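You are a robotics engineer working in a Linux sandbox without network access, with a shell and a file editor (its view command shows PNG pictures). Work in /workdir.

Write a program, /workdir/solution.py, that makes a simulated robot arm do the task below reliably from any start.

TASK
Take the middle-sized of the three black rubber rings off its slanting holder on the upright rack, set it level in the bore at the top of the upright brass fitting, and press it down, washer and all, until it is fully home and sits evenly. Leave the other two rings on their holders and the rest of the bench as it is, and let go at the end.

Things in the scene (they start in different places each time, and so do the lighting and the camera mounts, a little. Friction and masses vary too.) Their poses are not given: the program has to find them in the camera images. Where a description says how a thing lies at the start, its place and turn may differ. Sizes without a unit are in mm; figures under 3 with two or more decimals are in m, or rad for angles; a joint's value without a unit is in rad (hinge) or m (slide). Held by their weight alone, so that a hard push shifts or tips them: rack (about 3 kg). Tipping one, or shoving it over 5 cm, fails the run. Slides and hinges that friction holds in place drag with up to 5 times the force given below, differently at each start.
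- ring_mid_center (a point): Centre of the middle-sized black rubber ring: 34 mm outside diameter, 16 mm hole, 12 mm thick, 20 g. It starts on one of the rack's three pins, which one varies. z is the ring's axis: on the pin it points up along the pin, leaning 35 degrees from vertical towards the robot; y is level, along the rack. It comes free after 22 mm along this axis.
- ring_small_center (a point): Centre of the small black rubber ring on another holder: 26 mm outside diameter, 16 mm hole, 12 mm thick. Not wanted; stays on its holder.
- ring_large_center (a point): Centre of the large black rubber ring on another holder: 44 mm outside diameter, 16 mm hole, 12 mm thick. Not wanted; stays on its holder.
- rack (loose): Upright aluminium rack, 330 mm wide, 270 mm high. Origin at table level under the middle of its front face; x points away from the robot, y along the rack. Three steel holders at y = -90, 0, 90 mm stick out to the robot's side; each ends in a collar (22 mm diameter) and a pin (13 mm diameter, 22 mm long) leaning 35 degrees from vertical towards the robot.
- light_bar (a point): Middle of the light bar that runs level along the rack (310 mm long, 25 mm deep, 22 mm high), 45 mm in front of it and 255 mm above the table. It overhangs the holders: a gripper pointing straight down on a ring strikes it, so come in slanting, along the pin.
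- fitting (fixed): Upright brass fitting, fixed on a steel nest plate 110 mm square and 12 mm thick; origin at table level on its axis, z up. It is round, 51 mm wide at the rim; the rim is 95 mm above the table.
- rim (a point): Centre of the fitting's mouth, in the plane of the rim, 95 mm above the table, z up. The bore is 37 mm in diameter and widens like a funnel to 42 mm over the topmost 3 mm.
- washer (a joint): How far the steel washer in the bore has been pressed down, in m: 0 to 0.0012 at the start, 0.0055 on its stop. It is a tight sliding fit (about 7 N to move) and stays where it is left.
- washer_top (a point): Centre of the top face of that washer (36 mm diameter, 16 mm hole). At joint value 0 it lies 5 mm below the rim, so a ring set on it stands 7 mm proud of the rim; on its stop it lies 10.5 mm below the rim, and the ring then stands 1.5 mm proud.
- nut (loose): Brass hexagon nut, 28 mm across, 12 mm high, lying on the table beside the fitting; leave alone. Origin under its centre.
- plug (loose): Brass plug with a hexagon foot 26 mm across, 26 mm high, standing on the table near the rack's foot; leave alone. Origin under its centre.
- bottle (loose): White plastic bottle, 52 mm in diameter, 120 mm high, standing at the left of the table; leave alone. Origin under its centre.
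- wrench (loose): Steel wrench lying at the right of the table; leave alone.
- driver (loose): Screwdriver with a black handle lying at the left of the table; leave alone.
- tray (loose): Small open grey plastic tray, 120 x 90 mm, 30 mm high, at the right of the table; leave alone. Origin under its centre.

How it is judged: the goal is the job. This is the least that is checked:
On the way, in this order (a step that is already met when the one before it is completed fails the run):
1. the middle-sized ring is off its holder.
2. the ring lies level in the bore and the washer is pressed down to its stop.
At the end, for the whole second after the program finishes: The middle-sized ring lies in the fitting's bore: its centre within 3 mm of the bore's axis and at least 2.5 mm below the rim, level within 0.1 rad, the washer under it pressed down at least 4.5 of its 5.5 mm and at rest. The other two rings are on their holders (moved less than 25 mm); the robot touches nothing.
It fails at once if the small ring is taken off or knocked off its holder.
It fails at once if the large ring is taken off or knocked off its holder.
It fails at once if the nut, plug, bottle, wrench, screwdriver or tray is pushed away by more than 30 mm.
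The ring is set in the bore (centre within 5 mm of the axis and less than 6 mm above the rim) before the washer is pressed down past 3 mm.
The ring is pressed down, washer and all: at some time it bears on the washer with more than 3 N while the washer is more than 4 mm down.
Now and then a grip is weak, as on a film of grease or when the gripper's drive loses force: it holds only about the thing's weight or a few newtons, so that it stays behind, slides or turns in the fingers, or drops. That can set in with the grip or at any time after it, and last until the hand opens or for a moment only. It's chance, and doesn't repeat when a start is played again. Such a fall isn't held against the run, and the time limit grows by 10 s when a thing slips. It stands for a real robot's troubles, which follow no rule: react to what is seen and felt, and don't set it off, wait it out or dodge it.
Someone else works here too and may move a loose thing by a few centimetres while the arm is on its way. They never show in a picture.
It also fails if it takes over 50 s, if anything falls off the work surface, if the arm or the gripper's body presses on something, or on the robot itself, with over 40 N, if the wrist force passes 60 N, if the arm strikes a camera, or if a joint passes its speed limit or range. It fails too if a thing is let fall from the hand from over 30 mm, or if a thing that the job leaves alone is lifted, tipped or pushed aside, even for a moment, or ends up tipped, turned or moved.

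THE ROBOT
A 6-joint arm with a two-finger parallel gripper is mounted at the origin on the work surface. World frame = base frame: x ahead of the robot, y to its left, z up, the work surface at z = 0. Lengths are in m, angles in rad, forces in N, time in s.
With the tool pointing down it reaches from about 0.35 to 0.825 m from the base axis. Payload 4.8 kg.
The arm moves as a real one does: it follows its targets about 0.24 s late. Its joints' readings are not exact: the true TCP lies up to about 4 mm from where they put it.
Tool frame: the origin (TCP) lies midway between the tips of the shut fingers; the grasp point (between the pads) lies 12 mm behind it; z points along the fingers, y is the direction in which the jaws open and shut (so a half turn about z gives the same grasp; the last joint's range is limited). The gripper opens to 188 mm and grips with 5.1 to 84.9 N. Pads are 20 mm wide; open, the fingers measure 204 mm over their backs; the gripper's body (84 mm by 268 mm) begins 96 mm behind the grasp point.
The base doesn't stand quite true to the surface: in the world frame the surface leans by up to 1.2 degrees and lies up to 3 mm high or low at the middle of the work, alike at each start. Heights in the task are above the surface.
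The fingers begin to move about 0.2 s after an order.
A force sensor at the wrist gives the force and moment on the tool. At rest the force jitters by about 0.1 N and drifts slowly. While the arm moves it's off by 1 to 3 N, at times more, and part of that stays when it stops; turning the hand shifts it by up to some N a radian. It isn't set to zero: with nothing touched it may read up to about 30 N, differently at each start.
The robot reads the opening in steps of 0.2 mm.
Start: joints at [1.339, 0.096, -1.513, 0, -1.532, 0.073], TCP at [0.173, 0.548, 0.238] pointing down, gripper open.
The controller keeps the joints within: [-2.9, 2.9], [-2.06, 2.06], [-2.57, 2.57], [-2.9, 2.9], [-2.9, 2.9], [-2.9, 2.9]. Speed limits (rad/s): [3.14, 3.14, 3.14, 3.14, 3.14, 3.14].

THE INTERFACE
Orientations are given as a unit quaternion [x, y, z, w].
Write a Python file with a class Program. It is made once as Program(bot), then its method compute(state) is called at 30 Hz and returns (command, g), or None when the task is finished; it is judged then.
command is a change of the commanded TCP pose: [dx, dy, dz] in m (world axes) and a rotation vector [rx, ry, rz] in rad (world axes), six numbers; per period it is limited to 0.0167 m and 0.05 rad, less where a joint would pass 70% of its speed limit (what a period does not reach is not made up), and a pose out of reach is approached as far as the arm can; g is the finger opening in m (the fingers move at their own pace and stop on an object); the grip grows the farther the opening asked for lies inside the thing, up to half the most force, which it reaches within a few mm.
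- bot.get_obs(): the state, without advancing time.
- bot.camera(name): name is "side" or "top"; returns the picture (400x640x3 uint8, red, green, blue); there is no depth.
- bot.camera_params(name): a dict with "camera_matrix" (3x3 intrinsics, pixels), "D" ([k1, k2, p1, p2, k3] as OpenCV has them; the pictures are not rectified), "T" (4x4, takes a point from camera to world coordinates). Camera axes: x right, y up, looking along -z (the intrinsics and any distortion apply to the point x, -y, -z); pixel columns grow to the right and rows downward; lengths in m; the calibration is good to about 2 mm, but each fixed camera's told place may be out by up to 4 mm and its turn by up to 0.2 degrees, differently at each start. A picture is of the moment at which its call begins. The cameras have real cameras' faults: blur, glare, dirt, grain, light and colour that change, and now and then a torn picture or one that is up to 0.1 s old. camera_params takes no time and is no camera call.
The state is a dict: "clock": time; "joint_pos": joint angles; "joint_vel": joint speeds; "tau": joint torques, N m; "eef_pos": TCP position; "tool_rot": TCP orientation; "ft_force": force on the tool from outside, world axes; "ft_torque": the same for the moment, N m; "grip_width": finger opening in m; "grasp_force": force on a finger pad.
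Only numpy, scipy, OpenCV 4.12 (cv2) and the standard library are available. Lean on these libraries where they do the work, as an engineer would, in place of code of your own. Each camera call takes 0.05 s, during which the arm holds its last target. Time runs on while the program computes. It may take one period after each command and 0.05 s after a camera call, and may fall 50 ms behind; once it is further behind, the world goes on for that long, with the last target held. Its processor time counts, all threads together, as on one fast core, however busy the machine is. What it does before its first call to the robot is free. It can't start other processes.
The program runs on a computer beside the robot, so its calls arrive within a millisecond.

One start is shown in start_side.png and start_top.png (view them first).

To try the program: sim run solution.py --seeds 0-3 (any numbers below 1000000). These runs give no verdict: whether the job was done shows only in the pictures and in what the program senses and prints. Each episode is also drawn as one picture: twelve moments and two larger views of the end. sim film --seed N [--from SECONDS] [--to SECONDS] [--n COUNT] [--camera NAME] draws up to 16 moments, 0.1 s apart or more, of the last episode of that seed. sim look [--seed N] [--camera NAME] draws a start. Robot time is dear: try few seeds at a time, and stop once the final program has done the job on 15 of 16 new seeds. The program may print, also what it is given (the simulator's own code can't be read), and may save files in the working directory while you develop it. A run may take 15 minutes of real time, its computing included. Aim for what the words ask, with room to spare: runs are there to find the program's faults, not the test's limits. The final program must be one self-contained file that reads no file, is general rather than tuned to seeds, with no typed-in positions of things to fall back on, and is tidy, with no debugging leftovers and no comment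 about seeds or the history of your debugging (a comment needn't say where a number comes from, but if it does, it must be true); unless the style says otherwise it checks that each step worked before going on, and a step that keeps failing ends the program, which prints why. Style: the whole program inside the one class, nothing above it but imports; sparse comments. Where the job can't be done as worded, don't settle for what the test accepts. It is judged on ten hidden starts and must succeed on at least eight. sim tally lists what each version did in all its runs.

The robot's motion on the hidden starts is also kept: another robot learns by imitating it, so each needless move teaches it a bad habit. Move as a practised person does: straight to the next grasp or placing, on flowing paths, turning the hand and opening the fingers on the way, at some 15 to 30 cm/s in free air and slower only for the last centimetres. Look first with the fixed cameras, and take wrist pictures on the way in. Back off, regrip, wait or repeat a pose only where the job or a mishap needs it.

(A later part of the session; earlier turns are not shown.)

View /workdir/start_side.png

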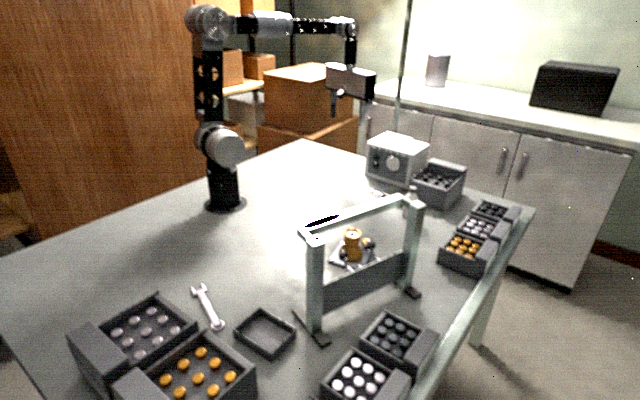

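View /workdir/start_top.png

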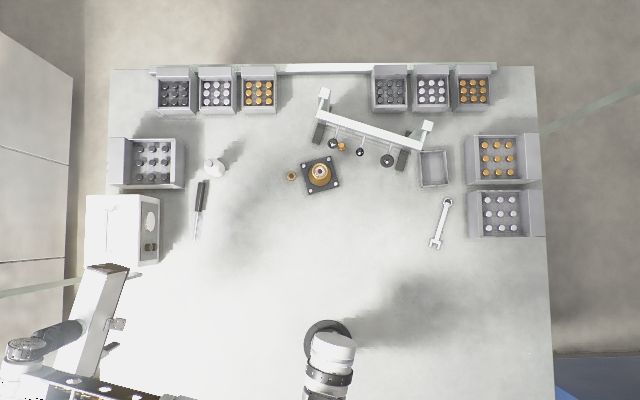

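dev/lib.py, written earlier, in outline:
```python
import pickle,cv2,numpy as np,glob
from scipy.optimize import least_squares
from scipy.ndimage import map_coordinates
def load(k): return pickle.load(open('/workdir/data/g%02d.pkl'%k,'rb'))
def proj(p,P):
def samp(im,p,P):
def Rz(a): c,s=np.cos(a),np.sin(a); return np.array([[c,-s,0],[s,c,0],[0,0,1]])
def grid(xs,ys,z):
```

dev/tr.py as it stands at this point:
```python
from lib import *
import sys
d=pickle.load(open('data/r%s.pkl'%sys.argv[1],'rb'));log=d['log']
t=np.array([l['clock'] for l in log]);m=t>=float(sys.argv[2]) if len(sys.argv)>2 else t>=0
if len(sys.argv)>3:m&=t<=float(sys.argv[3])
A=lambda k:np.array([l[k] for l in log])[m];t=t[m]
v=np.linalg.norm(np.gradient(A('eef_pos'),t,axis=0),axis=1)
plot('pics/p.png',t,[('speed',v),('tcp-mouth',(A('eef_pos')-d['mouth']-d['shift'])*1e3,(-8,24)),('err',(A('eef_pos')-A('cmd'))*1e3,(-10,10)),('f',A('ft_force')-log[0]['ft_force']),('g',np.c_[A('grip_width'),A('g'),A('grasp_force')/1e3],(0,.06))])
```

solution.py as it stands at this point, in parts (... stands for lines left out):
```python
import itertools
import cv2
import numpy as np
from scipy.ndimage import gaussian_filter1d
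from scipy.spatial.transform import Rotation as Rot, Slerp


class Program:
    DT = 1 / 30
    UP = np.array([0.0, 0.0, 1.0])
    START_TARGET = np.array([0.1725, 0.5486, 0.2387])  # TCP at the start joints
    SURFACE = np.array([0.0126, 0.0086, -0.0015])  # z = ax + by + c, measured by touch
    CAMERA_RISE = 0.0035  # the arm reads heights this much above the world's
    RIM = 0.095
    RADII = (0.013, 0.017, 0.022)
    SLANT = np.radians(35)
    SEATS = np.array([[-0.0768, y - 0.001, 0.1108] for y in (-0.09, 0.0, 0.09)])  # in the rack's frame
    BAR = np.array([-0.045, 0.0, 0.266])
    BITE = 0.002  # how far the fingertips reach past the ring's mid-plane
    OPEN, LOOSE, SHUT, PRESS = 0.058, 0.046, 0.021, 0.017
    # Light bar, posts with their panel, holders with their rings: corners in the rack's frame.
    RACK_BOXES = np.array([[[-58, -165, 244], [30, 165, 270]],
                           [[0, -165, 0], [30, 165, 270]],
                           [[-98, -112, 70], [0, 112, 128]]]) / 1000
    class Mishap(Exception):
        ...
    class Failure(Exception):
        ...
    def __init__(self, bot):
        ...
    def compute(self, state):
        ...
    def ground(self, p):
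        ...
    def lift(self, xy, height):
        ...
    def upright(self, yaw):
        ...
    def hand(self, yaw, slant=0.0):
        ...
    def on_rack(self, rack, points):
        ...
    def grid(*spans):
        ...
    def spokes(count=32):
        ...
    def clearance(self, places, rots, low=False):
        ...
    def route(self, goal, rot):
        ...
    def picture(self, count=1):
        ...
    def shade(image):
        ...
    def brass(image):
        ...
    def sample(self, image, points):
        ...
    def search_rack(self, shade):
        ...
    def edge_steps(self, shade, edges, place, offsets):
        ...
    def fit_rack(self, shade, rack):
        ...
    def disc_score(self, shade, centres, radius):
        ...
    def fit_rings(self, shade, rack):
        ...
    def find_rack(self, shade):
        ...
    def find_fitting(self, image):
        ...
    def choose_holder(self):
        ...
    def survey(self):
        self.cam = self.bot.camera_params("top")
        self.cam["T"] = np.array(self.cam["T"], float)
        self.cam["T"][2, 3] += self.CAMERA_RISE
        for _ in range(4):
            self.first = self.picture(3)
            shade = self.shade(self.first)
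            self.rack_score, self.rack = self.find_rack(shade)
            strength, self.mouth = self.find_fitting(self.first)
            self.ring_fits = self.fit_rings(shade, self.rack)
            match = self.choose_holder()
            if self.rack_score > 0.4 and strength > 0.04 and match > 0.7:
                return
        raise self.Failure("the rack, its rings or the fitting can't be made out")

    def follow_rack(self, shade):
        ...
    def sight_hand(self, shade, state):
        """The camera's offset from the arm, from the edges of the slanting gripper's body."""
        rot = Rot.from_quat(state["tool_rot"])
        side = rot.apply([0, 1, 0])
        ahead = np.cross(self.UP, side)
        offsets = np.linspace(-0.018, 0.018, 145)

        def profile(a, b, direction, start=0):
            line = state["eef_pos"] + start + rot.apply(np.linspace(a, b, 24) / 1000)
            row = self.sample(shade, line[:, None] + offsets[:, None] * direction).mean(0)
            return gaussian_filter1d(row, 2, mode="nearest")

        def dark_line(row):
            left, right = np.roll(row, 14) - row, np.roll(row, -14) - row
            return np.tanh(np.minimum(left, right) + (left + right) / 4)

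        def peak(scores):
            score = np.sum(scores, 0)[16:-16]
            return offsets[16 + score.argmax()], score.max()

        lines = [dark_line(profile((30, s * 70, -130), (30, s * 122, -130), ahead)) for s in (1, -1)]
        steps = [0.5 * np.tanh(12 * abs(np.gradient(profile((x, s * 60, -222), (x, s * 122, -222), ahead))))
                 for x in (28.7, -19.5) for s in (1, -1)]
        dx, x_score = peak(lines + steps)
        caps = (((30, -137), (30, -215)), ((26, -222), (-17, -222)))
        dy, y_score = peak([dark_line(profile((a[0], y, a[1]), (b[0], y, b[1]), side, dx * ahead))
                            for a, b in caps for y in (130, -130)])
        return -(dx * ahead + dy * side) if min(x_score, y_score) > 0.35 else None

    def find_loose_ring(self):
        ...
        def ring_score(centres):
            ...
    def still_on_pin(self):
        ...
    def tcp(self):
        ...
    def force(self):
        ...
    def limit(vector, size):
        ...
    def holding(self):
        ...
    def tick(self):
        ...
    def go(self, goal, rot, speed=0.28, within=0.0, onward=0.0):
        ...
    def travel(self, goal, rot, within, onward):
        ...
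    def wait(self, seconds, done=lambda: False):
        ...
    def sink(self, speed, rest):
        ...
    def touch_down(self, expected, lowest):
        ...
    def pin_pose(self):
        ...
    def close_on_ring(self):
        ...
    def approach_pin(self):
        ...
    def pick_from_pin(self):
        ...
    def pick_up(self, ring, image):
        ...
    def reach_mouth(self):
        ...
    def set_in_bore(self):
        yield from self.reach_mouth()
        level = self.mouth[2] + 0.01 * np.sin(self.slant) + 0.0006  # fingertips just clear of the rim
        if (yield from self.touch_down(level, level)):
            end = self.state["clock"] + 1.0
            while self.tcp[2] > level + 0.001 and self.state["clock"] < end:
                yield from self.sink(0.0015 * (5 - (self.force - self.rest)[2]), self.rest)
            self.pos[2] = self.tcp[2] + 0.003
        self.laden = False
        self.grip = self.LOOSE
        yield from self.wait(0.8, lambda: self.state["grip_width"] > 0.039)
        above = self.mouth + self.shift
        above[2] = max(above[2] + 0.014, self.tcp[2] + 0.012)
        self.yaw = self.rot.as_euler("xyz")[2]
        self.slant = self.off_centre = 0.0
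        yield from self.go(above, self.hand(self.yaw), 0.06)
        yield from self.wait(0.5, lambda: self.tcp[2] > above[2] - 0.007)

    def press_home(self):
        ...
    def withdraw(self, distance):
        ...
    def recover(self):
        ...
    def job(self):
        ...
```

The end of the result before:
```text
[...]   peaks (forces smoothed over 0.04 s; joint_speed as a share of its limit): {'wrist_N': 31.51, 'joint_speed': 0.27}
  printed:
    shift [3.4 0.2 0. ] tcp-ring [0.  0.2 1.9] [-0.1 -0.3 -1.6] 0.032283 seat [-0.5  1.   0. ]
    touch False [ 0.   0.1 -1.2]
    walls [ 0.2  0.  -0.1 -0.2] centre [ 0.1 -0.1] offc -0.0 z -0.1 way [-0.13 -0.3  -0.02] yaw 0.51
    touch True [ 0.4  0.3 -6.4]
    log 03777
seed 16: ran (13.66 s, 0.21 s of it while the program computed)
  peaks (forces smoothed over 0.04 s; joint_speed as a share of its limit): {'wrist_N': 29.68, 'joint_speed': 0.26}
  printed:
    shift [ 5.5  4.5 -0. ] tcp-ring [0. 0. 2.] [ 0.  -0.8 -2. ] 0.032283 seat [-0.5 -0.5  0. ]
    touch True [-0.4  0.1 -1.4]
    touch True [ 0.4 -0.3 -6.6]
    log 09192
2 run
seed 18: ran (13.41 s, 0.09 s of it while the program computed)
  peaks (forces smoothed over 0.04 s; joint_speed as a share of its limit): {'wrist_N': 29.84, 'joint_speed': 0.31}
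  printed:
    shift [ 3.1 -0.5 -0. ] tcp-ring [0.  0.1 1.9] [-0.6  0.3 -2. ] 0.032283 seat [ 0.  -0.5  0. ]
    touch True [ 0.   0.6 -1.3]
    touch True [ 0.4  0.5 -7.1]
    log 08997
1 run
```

```bash
cd /workdir; cat > dev/probe.py <<'E'
    def touch_down(s,a,b):
        if s.laden and WALLS:
            c=s.pos.copy(); c[2]=s.mouth[2]+.006
            yield from s.go(c,s.rot,.04); yield from s.wait(.4); f=s.force; c[2]=s.mouth[2]+.0016
            yield from s.go(c,s.rot,.012); res=[]; yield from s.wait(.4)
            for d in ([1,0,0],[-1,0,0],[0,1,0],[0,-1,0]):
                w=np.array(d,float);n=0; i=np.argmax(np.abs(d))
                while n<2 and abs(s.pos-c)[i]<.010:
                    n=n+1 if -(s.force-f)@w>1.0 else 0
                    s.pos=s.pos+w*.007*s.DT; yield
                res.append((s.tcp-s.mouth-s.shift)*1e3); 
                if sum(d)<0: c[i]=(res[-1][i]+res[-2][i])/2e3+(s.mouth+s.shift)[i]
                s.pos=c+w*.001*(sum(d)>0)
                yield from s.wait(.4)
            r=np.array(res)
            print('walls',np.round(r.ravel(),1),'centre',np.round([(r[0,0]+r[1,0])/2,(r[2,1]+r[3,1])/2],1),'offc',round(s.off_centre*1e3,1),'way',np.round(s.mouth-s.on_rack(s.rack,s.seat),2),'yaw',round(s.rack[2],2),'shift',np.round(s.shift*1e3,1))
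        r=yield from super().touch_down(a,b)
        print('touch',r,np.round((s.tcp-s.mouth-s.shift)*1e3,1))
        return r
E
(cat solution.py dev/wrap.py dev/probe.py; echo WALLS=True) > dev/t.py; for s in 18 16; do sim run dev/t.py --seeds $s | grep -v drawn; done
```

```text
seed 18: ran (18.77 s, 0.12 s of it while the program computed)
  peaks (forces smoothed over 0.04 s; joint_speed as a share of its limit): {'wrist_N': 30.64, 'joint_speed': 0.31}
  printed:
    walls [ 0.1 -0.8  0.2 -1.  -0.3  1.8 -1.5 -0.2  1.6 -0.6 -4.5  0.8] centre [-0.4 -2.4] offc -0.0 way [-0.19 -0.23 -0.02] yaw 0.09 shift [ 3.1 -0.5 -0. ]
    touch False [-0.2 -4.3  1. ]
    touch True [ 0.5 -0.6  7.1]
    log 08997
1 run
seed 16: ran (18.94 s, 0.12 s of it while the program computed)
  peaks (forces smoothed over 0.04 s; joint_speed as a share of its limit): {'wrist_N': 28.73, 'joint_speed': 0.26}
  printed:
    walls [-0.4 -0.3  1.3 -1.1 -0.5  0.3 -1.  -0.4  0.3 -0.9 -0.5  0.3] centre [-0.8 -0.4] offc -0.0 way [-0.24  0.25 -0.02] yaw 0.27 shift [ 5.5  4.5 -0. ]
    touch False [-0.9 -0.5  0.3]
    touch True [0.3 0.3 6.6]
    log 09192
1 run
```

```bash
cd /workdir; cat > dev/fitprobe.py <<'E'
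    def job(s):
        s.survey(); yield from s.approach_pin(); m=s.mouth+s.shift
        s.notes['hand']=s.tcp.copy()
        yield from s.go(s.pos-.02*s.rot.apply(s.UP),s.rot,.1)
        s.grip=.066; out=[]
        rot=s.hand(0)
        yield from s.travel(m+.04*s.UP,rot,.01,.05); yield from s.go(m-.004*s.UP,rot,.08)
        for i in (1,0):
            r=[]
            for sg in (1,-1):
                w=np.eye(3)[i]*sg
                yield from s.go(m-.004*s.UP+w*.002,rot,.05); yield from s.wait(.4); f=s.force; n=0
                while n<2 and (s.pos-m)@w<.02:
                    n=n+1 if -(s.force-f)@w>1.0 else 0
                    s.pos=s.pos+w*.007*s.DT; yield
                r.append((s.tcp-m)[i]*1e3)
            out.append(r); yield from s.go(m-.004*s.UP,rot,.05)
            if i:
                rot=s.hand(np.pi/2*np.sign(m[1])); yield from s.go(m+.008*s.UP,s.rot,.1); yield from s.go(m+.009*s.UP,rot); yield from s.wait(.3); yield from s.go(m-.004*s.UP,rot,.05)
        s.notes['err']=np.mean(out,1)[::-1]; print(np.round(out,1),s.notes)
        yield from s.go(m+.03*s.UP,rot)
E
cat solution.py dev/wrap.py dev/fitprobe.py > dev/t.py; for s in 18 15-16 0 7; do sim run dev/t.py --seeds $s | grep -v drawn; done
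```

```text
seed 18: ran (19.48 s, 0.23 s of it while the program computed)
  peaks (forces smoothed over 0.04 s; joint_speed as a share of its limit): {'wrist_N': 5.22, 'joint_speed': 0.42}
  printed:
    [[  6.6 -11.3]
     [  6.  -12. ]] {'hand': array([ 0.53227374, -0.04807764,  0.1571193 ]), 'err': array([-3.0006112 , -2.34210817])}
    log 08997
1 run
seed 15: ran (19.12 s, 0.13 s of it while the program computed)
  peaks (forces smoothed over 0.04 s; joint_speed as a share of its limit): {'wrist_N': 6.71, 'joint_speed': 0.42}
  printed:
    [[  6.5 -11.9]
     [  7.8 -10.8]] {'hand': array([0.57429091, 0.10427254, 0.15976631]), 'err': array([-1.51376057, -2.72046482])}
    log 03777
seed 16: ran (19.87 s, 0.12 s of it while the program computed)
  peaks (forces smoothed over 0.04 s; joint_speed as a share of its limit): {'wrist_N': 6.05, 'joint_speed': 0.42}
  printed:
    [[  8.7  -9. ]
     [  4.3 -13.5]] {'hand': array([0.58231947, 0.02648966, 0.15806248]), 'err': array([-4.60625982, -0.16070391])}
    log 09192
2 run
seed 0: ran (18.98 s, 0.13 s of it while the program computed)
  peaks (forces smoothed over 0.04 s; joint_speed as a share of its limit): {'wrist_N': 5.69, 'joint_speed': 0.42}
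  printed:
    [[  9.9  -8. ]
     [  5.7 -12.9]] {'hand': array([ 0.56092967, -0.01129609,  0.15875457]), 'err': array([-3.61245674,  0.95272218])}
    log 08332
1 run
seed 7: ran (19.16 s, 0.14 s of it while the program computed)
  peaks (forces smoothed over 0.04 s; joint_speed as a share of its limit): {'wrist_N': 5.69, 'joint_speed': 0.42}
  printed:
    [[  9.8  -7.4]
     [  5.3 -13.3]] {'hand': array([ 0.60681337, -0.02506684,  0.15772835]), 'err': array([-4.0366034 ,  1.16935485])}
    log 04504
1 run
```

```bash
cd /workdir; cat > dev/bins.py <<'E'
from lib import *
np.set_printoptions(precision=2,suppress=True,linewidth=170)
xs=np.arange(.25,1.0,.002);ys=np.arange(-.8,.8,.002);G=grid(xs,ys,.035)
def view(im,cam):
    g=np.log(samp(im.astype(np.float32),cam,G).mean(2)+10);return cv2.GaussianBlur(g,(0,0),1)-cv2.GaussianBlur(g,(0,0),5)
V=[view(np.mean(load(k)['top'],0),load(k)['top_p']) for k in range(20)]
C=[(.83,.2),(.83,.33),(.83,.47),(.83,-.22),(.83,-.36),(.83,-.5),(.6,.53),(.6,-.55),(.43,-.54)]
def reg(v,ref):
    A=[];b=[]
    for x,y in C:
        i,j=int((x-xs[0])/.002),int((y-ys[0])/.002);t=ref[i-24:i+24,j-26:j+26];m=cv2.matchTemplate(v[i-34:i+34,j-36:j+36],t,cv2.TM_CCOEFF_NORMED)
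        m=cv2.resize(m,None,fx=9,fy=9,interpolation=cv2.INTER_CUBIC);u=np.array(np.unravel_index(m.argmax(),m.shape));d=((u-4)/9-10)*2
        X,Y=x-.55,y;A+=[[1,0,X,-Y],[0,1,Y,X]];b+=list(d)
    A=np.array(A);r=least_squares(lambda q:A@q-b,np.zeros(4),loss='soft_l1',f_scale=.4);return r.x,np.median(abs(r.fun))
ref=V[3];Q=np.array([reg(v,ref)[0] for v in V]);mean=Q.mean(0);print('std',Q.std(0),'range',np.ptp(Q,axis=0))
A=[];b=[]
for n in '08997 03777 09192 08332 04504'.split():
    d=pickle.load(open('data/r%s.pkl'%n,'rb'));cam=dict(d['cam']);cam['T']=cam['T'].copy();cam['T'][2,3]-=.0035
    q,res=reg(view(d['first'],cam),ref);q=q-mean;w=(d['mouth']-d['notes']['hand'])[:2]+[.07,0]
    e=d['notes']['err']+q[2]*w+q[3]*np.array([-w[1],w[0]]);yaw=d['rack'][2]
    print(n,q,round(res,2),w,d['notes']['err'],e,'shift',d['shift']*1e3,'shift-cam',d['shift'][:2]*1e3+q[:2],yaw)
    A+=[[np.cos(yaw),-np.sin(yaw),w[0],-w[1]],[np.sin(yaw),np.cos(yaw),w[1],w[0]]];b+=list(e)
A=np.array(A);x=np.linalg.lstsq(A,b,rcond=None)[0];print(x,A@x-b)
B=A.copy();B[::2,:2]=[1,0];B[1::2,:2]=[0,1];x=np.linalg.lstsq(B,b,rcond=None)[0];print(x,B@x-b)
E
python3 dev/bins.py
```

```text
std [3.01 2.77 1.39 2.12] range [11.76 11.42  4.91  7.11]
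08997 [ 0.27  1.68 -1.76 -0.04] 0.35 [-0.1  -0.23] [-3.   -2.34] [-2.84 -1.94] shift [ 3.33 -0.7  -0.  ] shift-cam [3.59 0.97] 0.08981317007977319
03777 [-0.34  1.77 -0.1   1.33] 0.37 [-0.04 -0.29] [-1.51 -2.72] [-1.12 -2.74] shift [3.35 0.16 0.01] shift-cam [3.01 1.93] 0.506906476272698
09192 [-1.6  -4.62  0.35 -0.47] 0.27 [-0.14  0.25] [-4.61 -0.16] [-4.54 -0.01] shift [ 5.51  4.45 -0.  ] shift-cam [ 3.91 -0.17] 0.272203238136349
08332 [ 3.98  0.75  1.31 -1.96] 0.23 [0.03 0.21] [-3.61  0.95] [-3.18  1.17] shift [ 0.38 -2.12 -0.01] shift-cam [ 4.36 -1.37] -0.4437856055185257
04504 [-0.61 -2.3  -0.15  2.02] 0.24 [-0.09  0.13] [-4.04  1.17] [-4.29  0.97] shift [6.11 0.71 0.02] shift-cam [ 5.5  -1.59] -0.3490658503988659
[-2.92 -0.33  4.32  3.69] [ 0.38  0.02 -0.37 -0.36  0.27 -0.54 -0.25  0.77  0.58 -0.04]
[-2.68 -0.3   6.62  4.49] [ 0.53 -0.29 -0.51  0.35 -0.22  0.73 -0.25  0.01  0.45 -0.8 ]
```

```bash
cd /workdir; python3 - <<'E'
s=open('solution.py').read()
def rep(a,b):
    global s
    assert s.count(a)==1,a
    s=s.replace(a,b)
rep("[-0.0768, y - 0.001, 0.1108]","[-0.0765, y - 0.001, 0.1093]")
rep('''    CAMERA_RISE = 0.0035  # the arm reads heights this much above the world's
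''','''    CAMERA_RISE, CAMERA_TURN, CAMERA_SCALE = 0.0035, 0.0037, 1.0043  # top camera to the arm's readings
''')
rep('''        self.cam = self.bot.camera_params("top")
        self.cam["T"] = np.array(self.cam["T"], float)
        self.cam["T"][2, 3] += self.CAMERA_RISE
''','''        self.cam = {key: np.array(self.bot.camera_params("top")[key], float) for key in ("T", "D", "camera_matrix")}
        self.cam["T"][2, 3] += self.CAMERA_RISE
        self.cam["T"][:3, :3] = Rot.from_euler("z", self.CAMERA_TURN).as_matrix() @ self.cam["T"][:3, :3]
        self.cam["camera_matrix"][:2, :2] /= self.CAMERA_SCALE
''')
rep("profile((30, s * 70, -130), (30, s * 122, -130), ahead)","profile((26.9, s * 70, -130), (26.9, s * 122, -130), ahead)")
rep("(28.7, -19.5)","(25.6, -22.6)")
rep("(((30, -137), (30, -215)), ((26, -222), (-17, -222)))","(((26.9, -137), (26.9, -215)), ((23, -222), (-20, -222)))")
rep("for y in (130, -130)","for y in (130.5, -130.5)")
rep("np.sin(self.slant) + 0.0006","np.sin(self.slant) + 0.0009")
open('solution.py','w').write(s)
E
cat > dev/probe.py <<'E'
    def close_on_ring(s):
        f=s.force; p=s.tcp
        r=yield from super().close_on_ring()
        print('%.1f'%s.state['clock'],'shift',np.round(s.shift*1e3,1),'tcp-ring',np.round(s.rot.inv().apply(s.tcp-s.pin_pose()[0])*1e3,1),np.round(s.rot.inv().apply(s.force-f),1),s.state['grip_width'],'seat',np.round((s.seat-s.SEATS[s.holder])*1e3,1))
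        return r
    def touch_down(s,a,b):
        r=yield from super().touch_down(a,b)
        print('%.1f'%s.state['clock'],'touch',r,np.round((s.tcp-s.mouth-s.shift)*1e3,1))
        return r
    def follow_rack(s,sh):
        m=super().follow_rack(sh)
        if m: print('%.1f'%s.state['clock'],'rack moved',m)
        return m
    def press_home(s):
        yield from super().press_home()
        print('%.1f'%s.state['clock'],'home',np.round((s.tcp-s.mouth-s.shift)*1e3,1),np.round(s.force-s.rest,1))
    def find_loose_ring(s):
        r=super().find_loose_ring(); print('%.1f'%s.state['clock'],'loose',r[0],s.mouth); return r
E
cat solution.py dev/wrap.py dev/probe.py > dev/t.py; sim run dev/t.py --seeds 20-27 | grep -v drawn
```

```text
seed 20: ran (13.1 s, 0.12 s of it while the program computed)
  peaks (forces smoothed over 0.04 s; joint_speed as a share of its limit): {'wrist_N': 28.29, 'joint_speed': 0.32}
  printed:
    5.4 shift [0.8 2.4 0. ] tcp-ring [ 0.  -0.3  2. ] [-0.4 -0.1 -1. ] 0.032283 seat [-0.5  0.   0. ]
    8.0 touch False [ 0.2 -0.2  1.4]
    10.0 touch True [ 0.4 -0.2  6.1]
    10.8 home [ 0.6 -0.2  1.2] [-3.5  1.6 24. ]
    log 17966
seed 21: ran (12.73 s, 0.12 s of it while the program computed)
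  peaks (forces smoothed over 0.04 s; joint_speed as a share of its limit): {'wrist_N': 28.42, 'joint_speed': 0.39}
  printed:
    5.1 shift [-2.1 -4.2 -0. ] tcp-ring [0.  0.1 2. ] [ 0.4  0.3 -1.5] 0.032283 seat [-0.5  0.   0. ]
    7.6 touch False [ 0.2 -0.1  1.5]
    9.7 touch True [ 0.4 -0.1  6.1]
    10.5 home [ 0.5 -0.   1.1] [-3.2  0.1 24. ]
    log 10262
seed 22: ran (13.31 s, 0.19 s of it while the program computed)
  peaks (forces smoothed over 0.04 s; joint_speed as a share of its limit): {'wrist_N': 28.07, 'joint_speed': 0.28}
  printed:
    5.3 shift [2.3 1.7 0. ] tcp-ring [-0.2 -0.7  2. ] [-0.3  0.5 -0.3] 0.032283 seat [0. 0. 0.]
    8.1 touch False [-0.   0.1  1.4]
    10.2 touch True [0.3 0.3 6. ]
    11.0 home [0.4 0.3 1.4] [-2.9 -0.1 24.1]
    log 07003
seed 23: ran (13.17 s, 0.18 s of it while the program computed)
  peaks (forces smoothed over 0.04 s; joint_speed as a share of its limit): {'wrist_N': 31.47, 'joint_speed': 0.28}
  printed:
    5.2 shift [0.4 2.7 0. ] tcp-ring [0.1 0.  2. ] [-0.3 -0.4 -1.3] 0.032283 seat [0. 0. 0.]
    8.2 touch False [ 0.1 -0.1  1.4]
    10.2 touch True [ 0.4 -0.2  5.9]
    10.9 home [ 0.5 -0.2  1.3] [-5.3  1.8 25.5]
    log 21986
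seed 24: ran (13.42 s, 0.13 s of it while the program computed)
  peaks (forces smoothed over 0.04 s; joint_speed as a share of its limit): {'wrist_N': 28.25, 'joint_speed': 0.36}
  printed:
    4.7 shift [ 5.2 -4.8 -0. ] tcp-ring [-0.4  0.3  2.2] [-0.5  0.4 -1.9] 0.032283 seat [0. 0. 0.]
    8.4 touch False [-0.3 -0.1  1.4]
    10.4 touch True [ 0.3 -0.4  6.4]
    11.2 home [ 0.4 -0.4  1.5] [-3.1  2.4 23.9]
    log 03275
seed 25: ran (13.42 s, 0.21 s of it while the program computed)
  peaks (forces smoothed over 0.04 s; joint_speed as a share of its limit): {'wrist_N': 30.46, 'joint_speed': 0.39}
  printed:
    5.7 shift [ 2.9  0.  -0. ] tcp-ring [-0.   0.2  2. ] [-0.5 -0.4 -1.5] 0.032283 seat [-0.5 -0.5  0. ]
    8.4 touch False [-0.  -0.1  1.4]
    10.4 touch True [ 0.4 -0.1  6.4]
    11.2 home [ 0.6 -0.1  1.3] [-5.1  2.3 24.9]
    log 01219
seed 26: ran (12.98 s, 0.07 s of it while the program computed)
  peaks (forces smoothed over 0.04 s; joint_speed as a share of its limit): {'wrist_N': 30.99, 'joint_speed': 0.35}
  printed:
    5.5 shift [5.1 0.4 0. ] tcp-ring [-0.   0.2  1.9] [-0.1 -0.6 -1.5] 0.032283 seat [-0.5  0.   0. ]
    8.0 touch False [ 0.  -0.2  1.4]
    9.9 touch True [ 0.5 -0.2  7. ]
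    10.8 home [ 0.7 -0.2  1.3] [-5.6  2.3 24.8]
    log 09160
seed 27: ran (12.47 s, 0.18 s of it while the program computed)
  peaks (forces smoothed over 0.04 s; joint_speed as a share of its limit): {'wrist_N': 30.69, 'joint_speed': 0.34}
  printed:
    4.8 shift [-2.1  3.  -0. ] tcp-ring [-1.   0.1  2.4] [-1.1 -0.3 -2. ] 0.032283 seat [-0.5  0.   0. ]
    7.5 touch False [-0.9 -0.5  1.4]
    9.4 touch True [ 0.4 -0.5  6.5]
    10.2 home [ 0.6 -0.5  1.2] [-5.3  1.2 25.1]
    log 04882
8 run
```

```bash
cd /workdir; python3 dev/tr.py 03275; ls -t pics | head -9; cp $(ls -t pics/film_*_24.png | head -1) pics/f.png
```

View /workdir/pics/p.png

View /workdir/pics/f.png

```text
p.png
film_49_27.png
film_49_26.png
film_49_25.png
film_49_24.png
film_49_23.png
film_49_22.png
film_49_21.png
film_49_20.png
```

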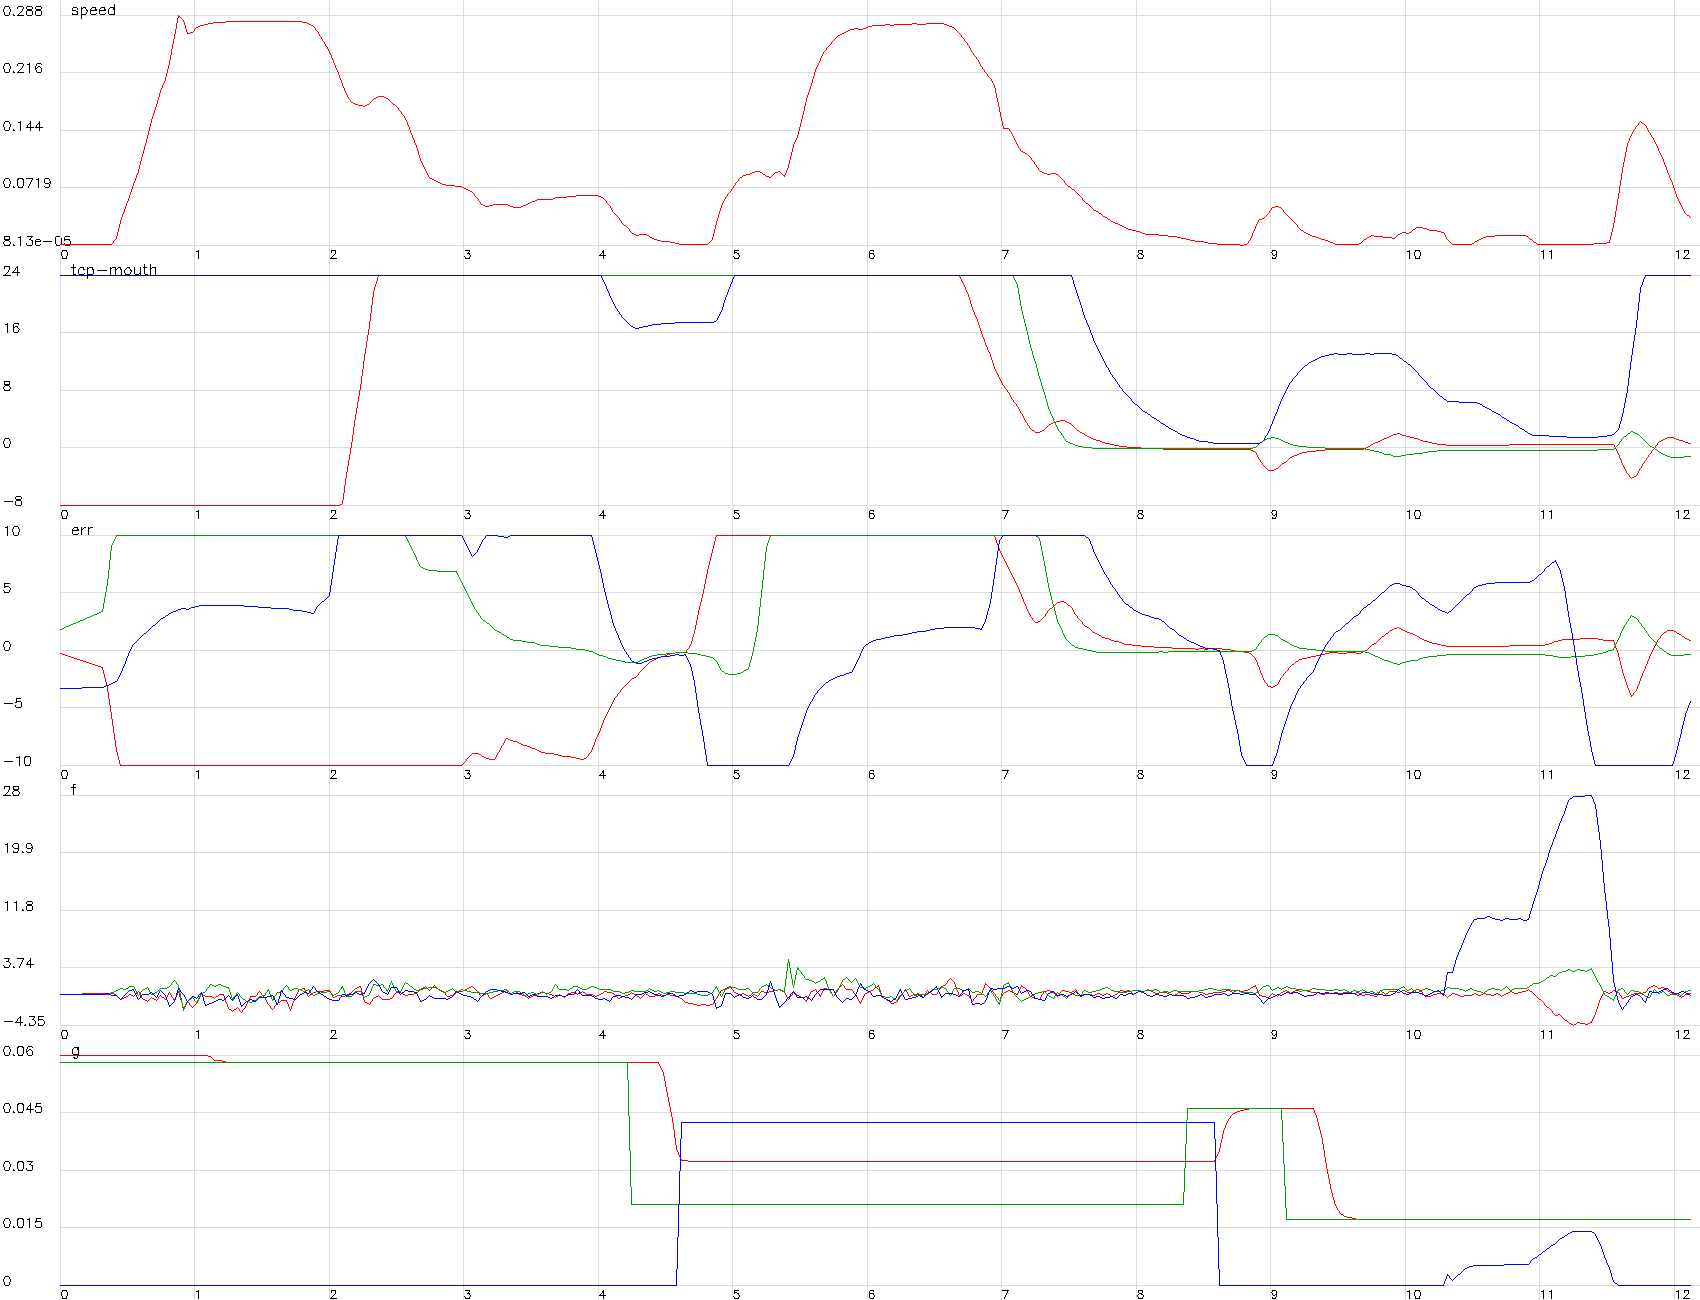

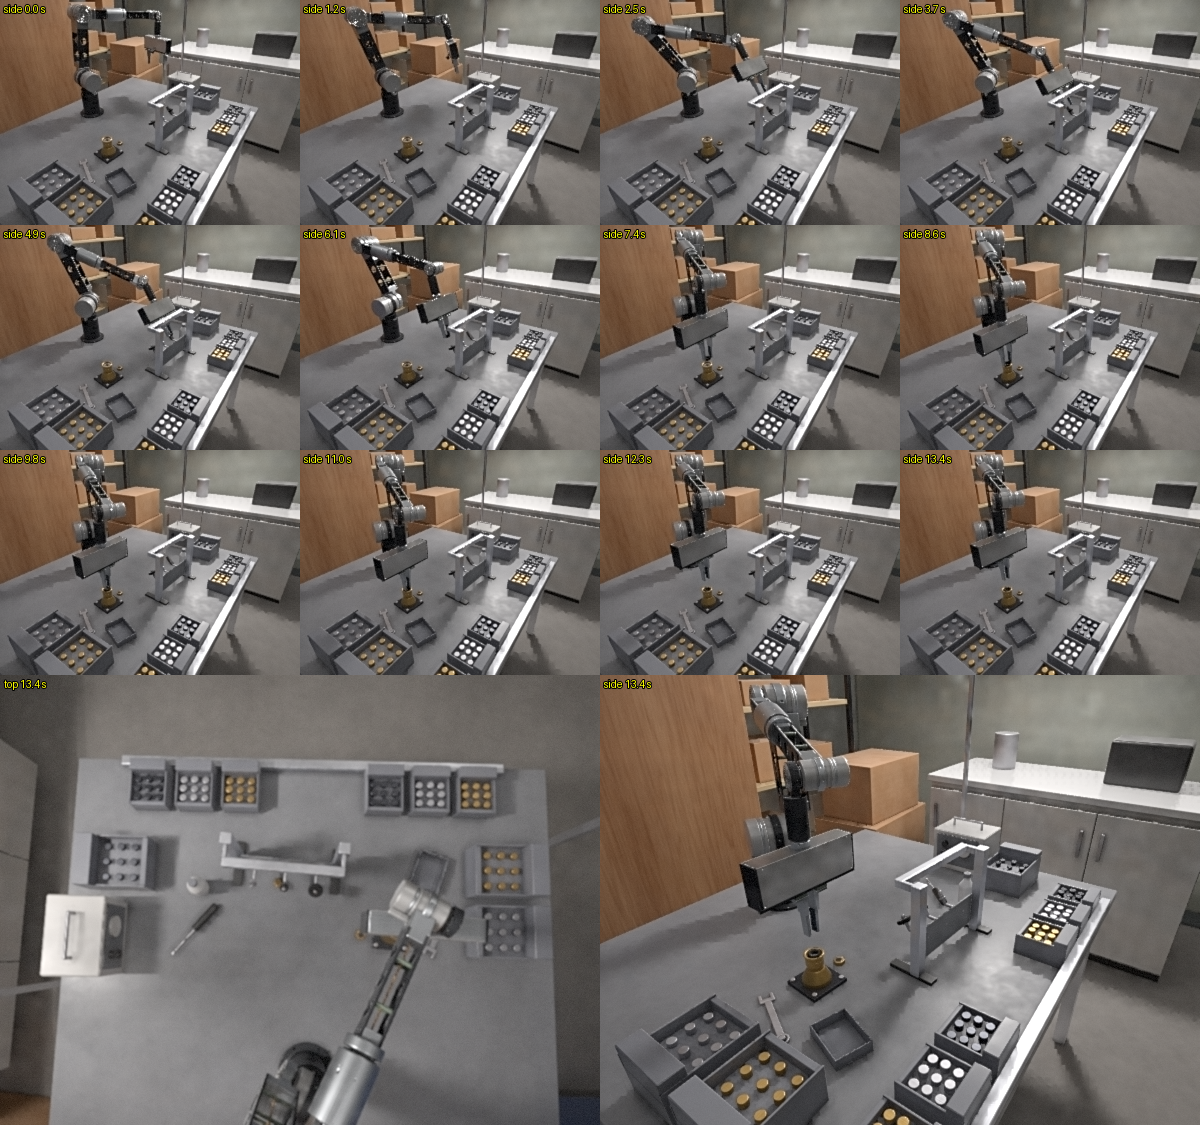

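```bash
cd /workdir; cat > dev/inj.py <<'E'
Base2=Program
class Program(Base2):
    t0=None; did=False
    def survey(s):
        super().survey()
        if MODE=='rack': s.rack=s.rack+[.02,-.025,.05]
        if MODE=='wrong':
            sc,off=s.ring_fits; h=[i for i in range(3) if i!=s.holder][0]; sc[h,1]+=1.5; sc[s.holder,1]*=1; s.choose_holder()
    def reach_mouth(s):
        if not s.did and MODE=='tilt': s.did=True; s.slant=ARG
        if not s.did and MODE=='off': s.did=True; s.off_centre=ARG
        yield from super().reach_mouth()
    def compute(s,st):
        r=super().compute(st)
        if r is None: return r
        if s.laden and s.t0 is None:
            d=np.linalg.norm(s.tcp-s.pin_pose()[0]); m=np.linalg.norm(s.tcp-s.mouth)
            if MODE=='pin' and d>ARG or MODE=='near' and m<ARG or MODE=='stay': s.t0=st['clock']; print('inject',s.t0)
        if s.t0 is not None and st['clock']<s.t0+(.15 if MODE!='stay' else .55): return r[0],.0365
        return r
E
cat > dev/inj.sh <<'E'
(cat solution.py dev/wrap.py dev/probe.py dev/inj.py; echo "MODE='$1'; ARG=$2") > dev/t.py; echo "== $*"; sim run dev/t.py --seeds $3 | grep -v " run$"
E
sh dev/inj.sh stay 0 28; sh dev/inj.sh pin 0.02 29; sh dev/inj.sh near 0.16 30;  sh dev/inj.sh rack 0 31; sh dev/inj.sh wrong 0 32
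```

```text
== stay 0 28
seed 28: ran (15.84 s, 0.06 s of it while the program computed)
  peaks (forces smoothed over 0.04 s; joint_speed as a share of its limit): {'wrist_N': 29.43, 'joint_speed': 0.37}
  printed:
    4.5 shift [ 4.4 -2.3 -0. ] tcp-ring [-0.   0.1  2. ] [-0.7  0.6 -2. ] 0.032283 seat [-0.5  0.   0. ]
    inject 4.5083
    Mishap: the ring slipped from the fingers
    8.2 shift [ 4.4 -2.7 -0. ] tcp-ring [-0.   0.1  2. ] [-0.8  0.5 -2. ] 0.032283 seat [-0.5  0.   0. ]
    10.8 touch False [ 0.1 -0.1  1.5]
    12.8 touch True [0.4 0.1 6.6]
    13.6 home [0.5 0.2 1.5] [-3.1 -1.  25.5]
    log 15191
seed 28 drawn, picture: /workdir/pics/film_50_28.png
== pin 0.02 29
seed 29: ran (23.02 s, 0.06 s of it while the program computed)
  peaks (forces smoothed over 0.04 s; joint_speed as a share of its limit): {'wrist_N': 2.68, 'joint_speed': 0.37}
  printed:
    5.2 shift [ 1.5 -0.2  0. ] tcp-ring [0.  0.1 2. ] [-0.4 -0.2 -2.2] 0.032283 seat [0. 0. 0.]
    inject 5.675
    Mishap: the ring slipped from the fingers
    9.7 shift [ 1.7 -0.2  0. ] tcp-ring [-0.1  0.1  2.2] [-0.2  0.7 -0.4] 0.0211 seat [0. 0. 0.]
    Mishap: the fingers did not close on the middle-sized ring
    13.3 shift [ 1.5 -0.2  0. ] tcp-ring [-0.1  0.1  2.1] [ 0.6 -0.2 -0.5] 0.0211 seat [0. 0. 0.]
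    Mishap: the fingers did not close on the middle-sized ring
    16.9 shift [ 1.5 -0.2  0. ] tcp-ring [-0.1  0.1  2.2] [-0.3 -0.2 -0.3] 0.0211 seat [0. 0. 0.]
    Mishap: the fingers did not close on the middle-sized ring
    20.5 shift [ 1.5 -0.2  0. ] tcp-ring [-0.1  0.1  2.2] [ 0.   0.  -0.6] 0.0211 seat [0. 0. 0.]
    Mishap: the fingers did not close on the middle-sized ring
    Stopped: too many tries; at last the fingers did not close on the middle-sized ring
    log 11994
seed 29 drawn, picture: /workdir/pics/film_51_29.png
== near 0.16 30
seed 30: ran (16.72 s, 0.07 s of it while the program computed)
  peaks (forces smoothed over 0.04 s; joint_speed as a share of its limit): {'wrist_N': 31.15, 'joint_speed': 0.42}
  printed:
    5.6 shift [ 3.1  1.4 -0. ] tcp-ring [-0.   0.2  2. ] [-0.2 -0.3 -2.1] 0.032283 seat [-0.5 -0.5  0. ]
    inject 5.5917
    Mishap: the ring slipped from the fingers
    9.1 shift [ 3.3  1.4 -0. ] tcp-ring [-1.6 -0.4  2.7] [-0.5 -0.2 -0.2] 0.032494 seat [-0.5 -0.5  0. ]
    11.7 touch False [-1.5 -0.3  1.4]
    13.7 touch True [ 0.5 -0.1  6.3]
    14.5 home [ 0.6 -0.1  1.3] [-5.1  2.3 25.4]
    log 03630
seed 30 drawn, picture: /workdir/pics/film_52_30.png
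== rack 0 31
seed 31: ran (13.7 s, 0.28 s of it while the program computed)
  peaks (forces smoothed over 0.04 s; joint_speed as a share of its limit): {'wrist_N': 28.63, 'joint_speed': 0.33}
  printed:
    2.4 rack moved 0.032576355011764105
    5.0 shift [-3.3 -0.8 -0. ] tcp-ring [-0.   0.1  2. ] [-0.6 -0.3 -2.2] 0.032494 seat [0. 0. 0.]
    8.6 touch False [ 0.  -0.1  1.4]
    10.6 touch True [ 0.5 -0.2  6.7]
    11.5 home [ 0.6 -0.2  1.4] [-2.9  1.4 25.1]
    log 17484
seed 31 drawn, picture: /workdir/pics/film_53_31.png
== wrong 0 32
seed 32: ran (18.07 s, 0.13 s of it while the program computed)
  peaks (forces smoothed over 0.04 s; joint_speed as a share of its limit): {'wrist_N': 30.08, 'joint_speed': 0.31}
  printed:
    5.3 shift [ 1.8 -5.   0. ] tcp-ring [-0.4  0.8  2. ] [-0.2 -0.2 -0.9] 0.024054 seat [-0.5  1.   0. ]
    Mishap: the fingers did not close on the middle-sized ring
    10.1 shift [ 2.4 -5.8 -0. ] tcp-ring [-0.  -0.3  2. ] [ 0.2  0.1 -2.5] 0.032283 seat [0. 0. 0.]
    12.9 touch False [ 0.1 -0.1  1.4]
    15.0 touch True [ 0.4 -0.1  5.9]
    15.8 home [ 0.5 -0.   1.2] [-4.5  0.8 25.3]
    log 06857
seed 32 drawn, picture: /workdir/pics/film_54_32.png
```

```bash
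cd /workdir; cat > dev/sp.py <<'E'
from lib import *
import sys; sys.path.insert(0,'/workdir')
from solution import Program
np.set_printoptions(precision=2,suppress=True,linewidth=170)
rows=[]
for n in sys.argv[1:]:
    d=pickle.load(open('data/r%s.pkl'%n,'rb'));p=Program(None);p.cam=d['cam'];r=[]
    for st,im in [d['pics'][0],d['pics'][5]]:
        sh=p.shade(im.astype(np.float32));span=np.linspace(-.003,.003,7);c=p.on_rack(d['rack'],d['seat']+p.grid(span,span,[0]).reshape(-1,3))
        print(n,st['clock'],np.array([p.disc_score(sh,c,r).max() for r in(.011,.013,.015,.017)]),np.array([p.disc_score(sh,c,r)[24] for r in(.011,.013,.015,.017)]))
        r.append(samp(im,p.cam,p.on_rack(d['rack'],d['seat']+p.grid(np.arange(.06,-.1,-.0004),np.arange(.12,-.12,-.0004),[0])[:,:,0]))[:,:,::-1])
    rows.append(np.hstack(r))
cv2.imwrite('pics/a.png',np.vstack(rows))
E
python3 dev/sp.py 11994 15191
```

View /workdir/pics/a.png

```text
11994 0.0 [0.5  0.72 1.   1.  ] [-0.13  0.6   1.    1.  ]
11994 6.475 [0.27 0.51 0.85 0.89] [-0.17  0.21  0.32  0.7 ]
15191 0.0 [0.24 0.52 1.   1.  ] [-0.57  0.29  0.98  1.  ]
15191 5.7083 [0.25 0.48 0.96 0.98] [-0.42  0.37  0.94  0.98]
```

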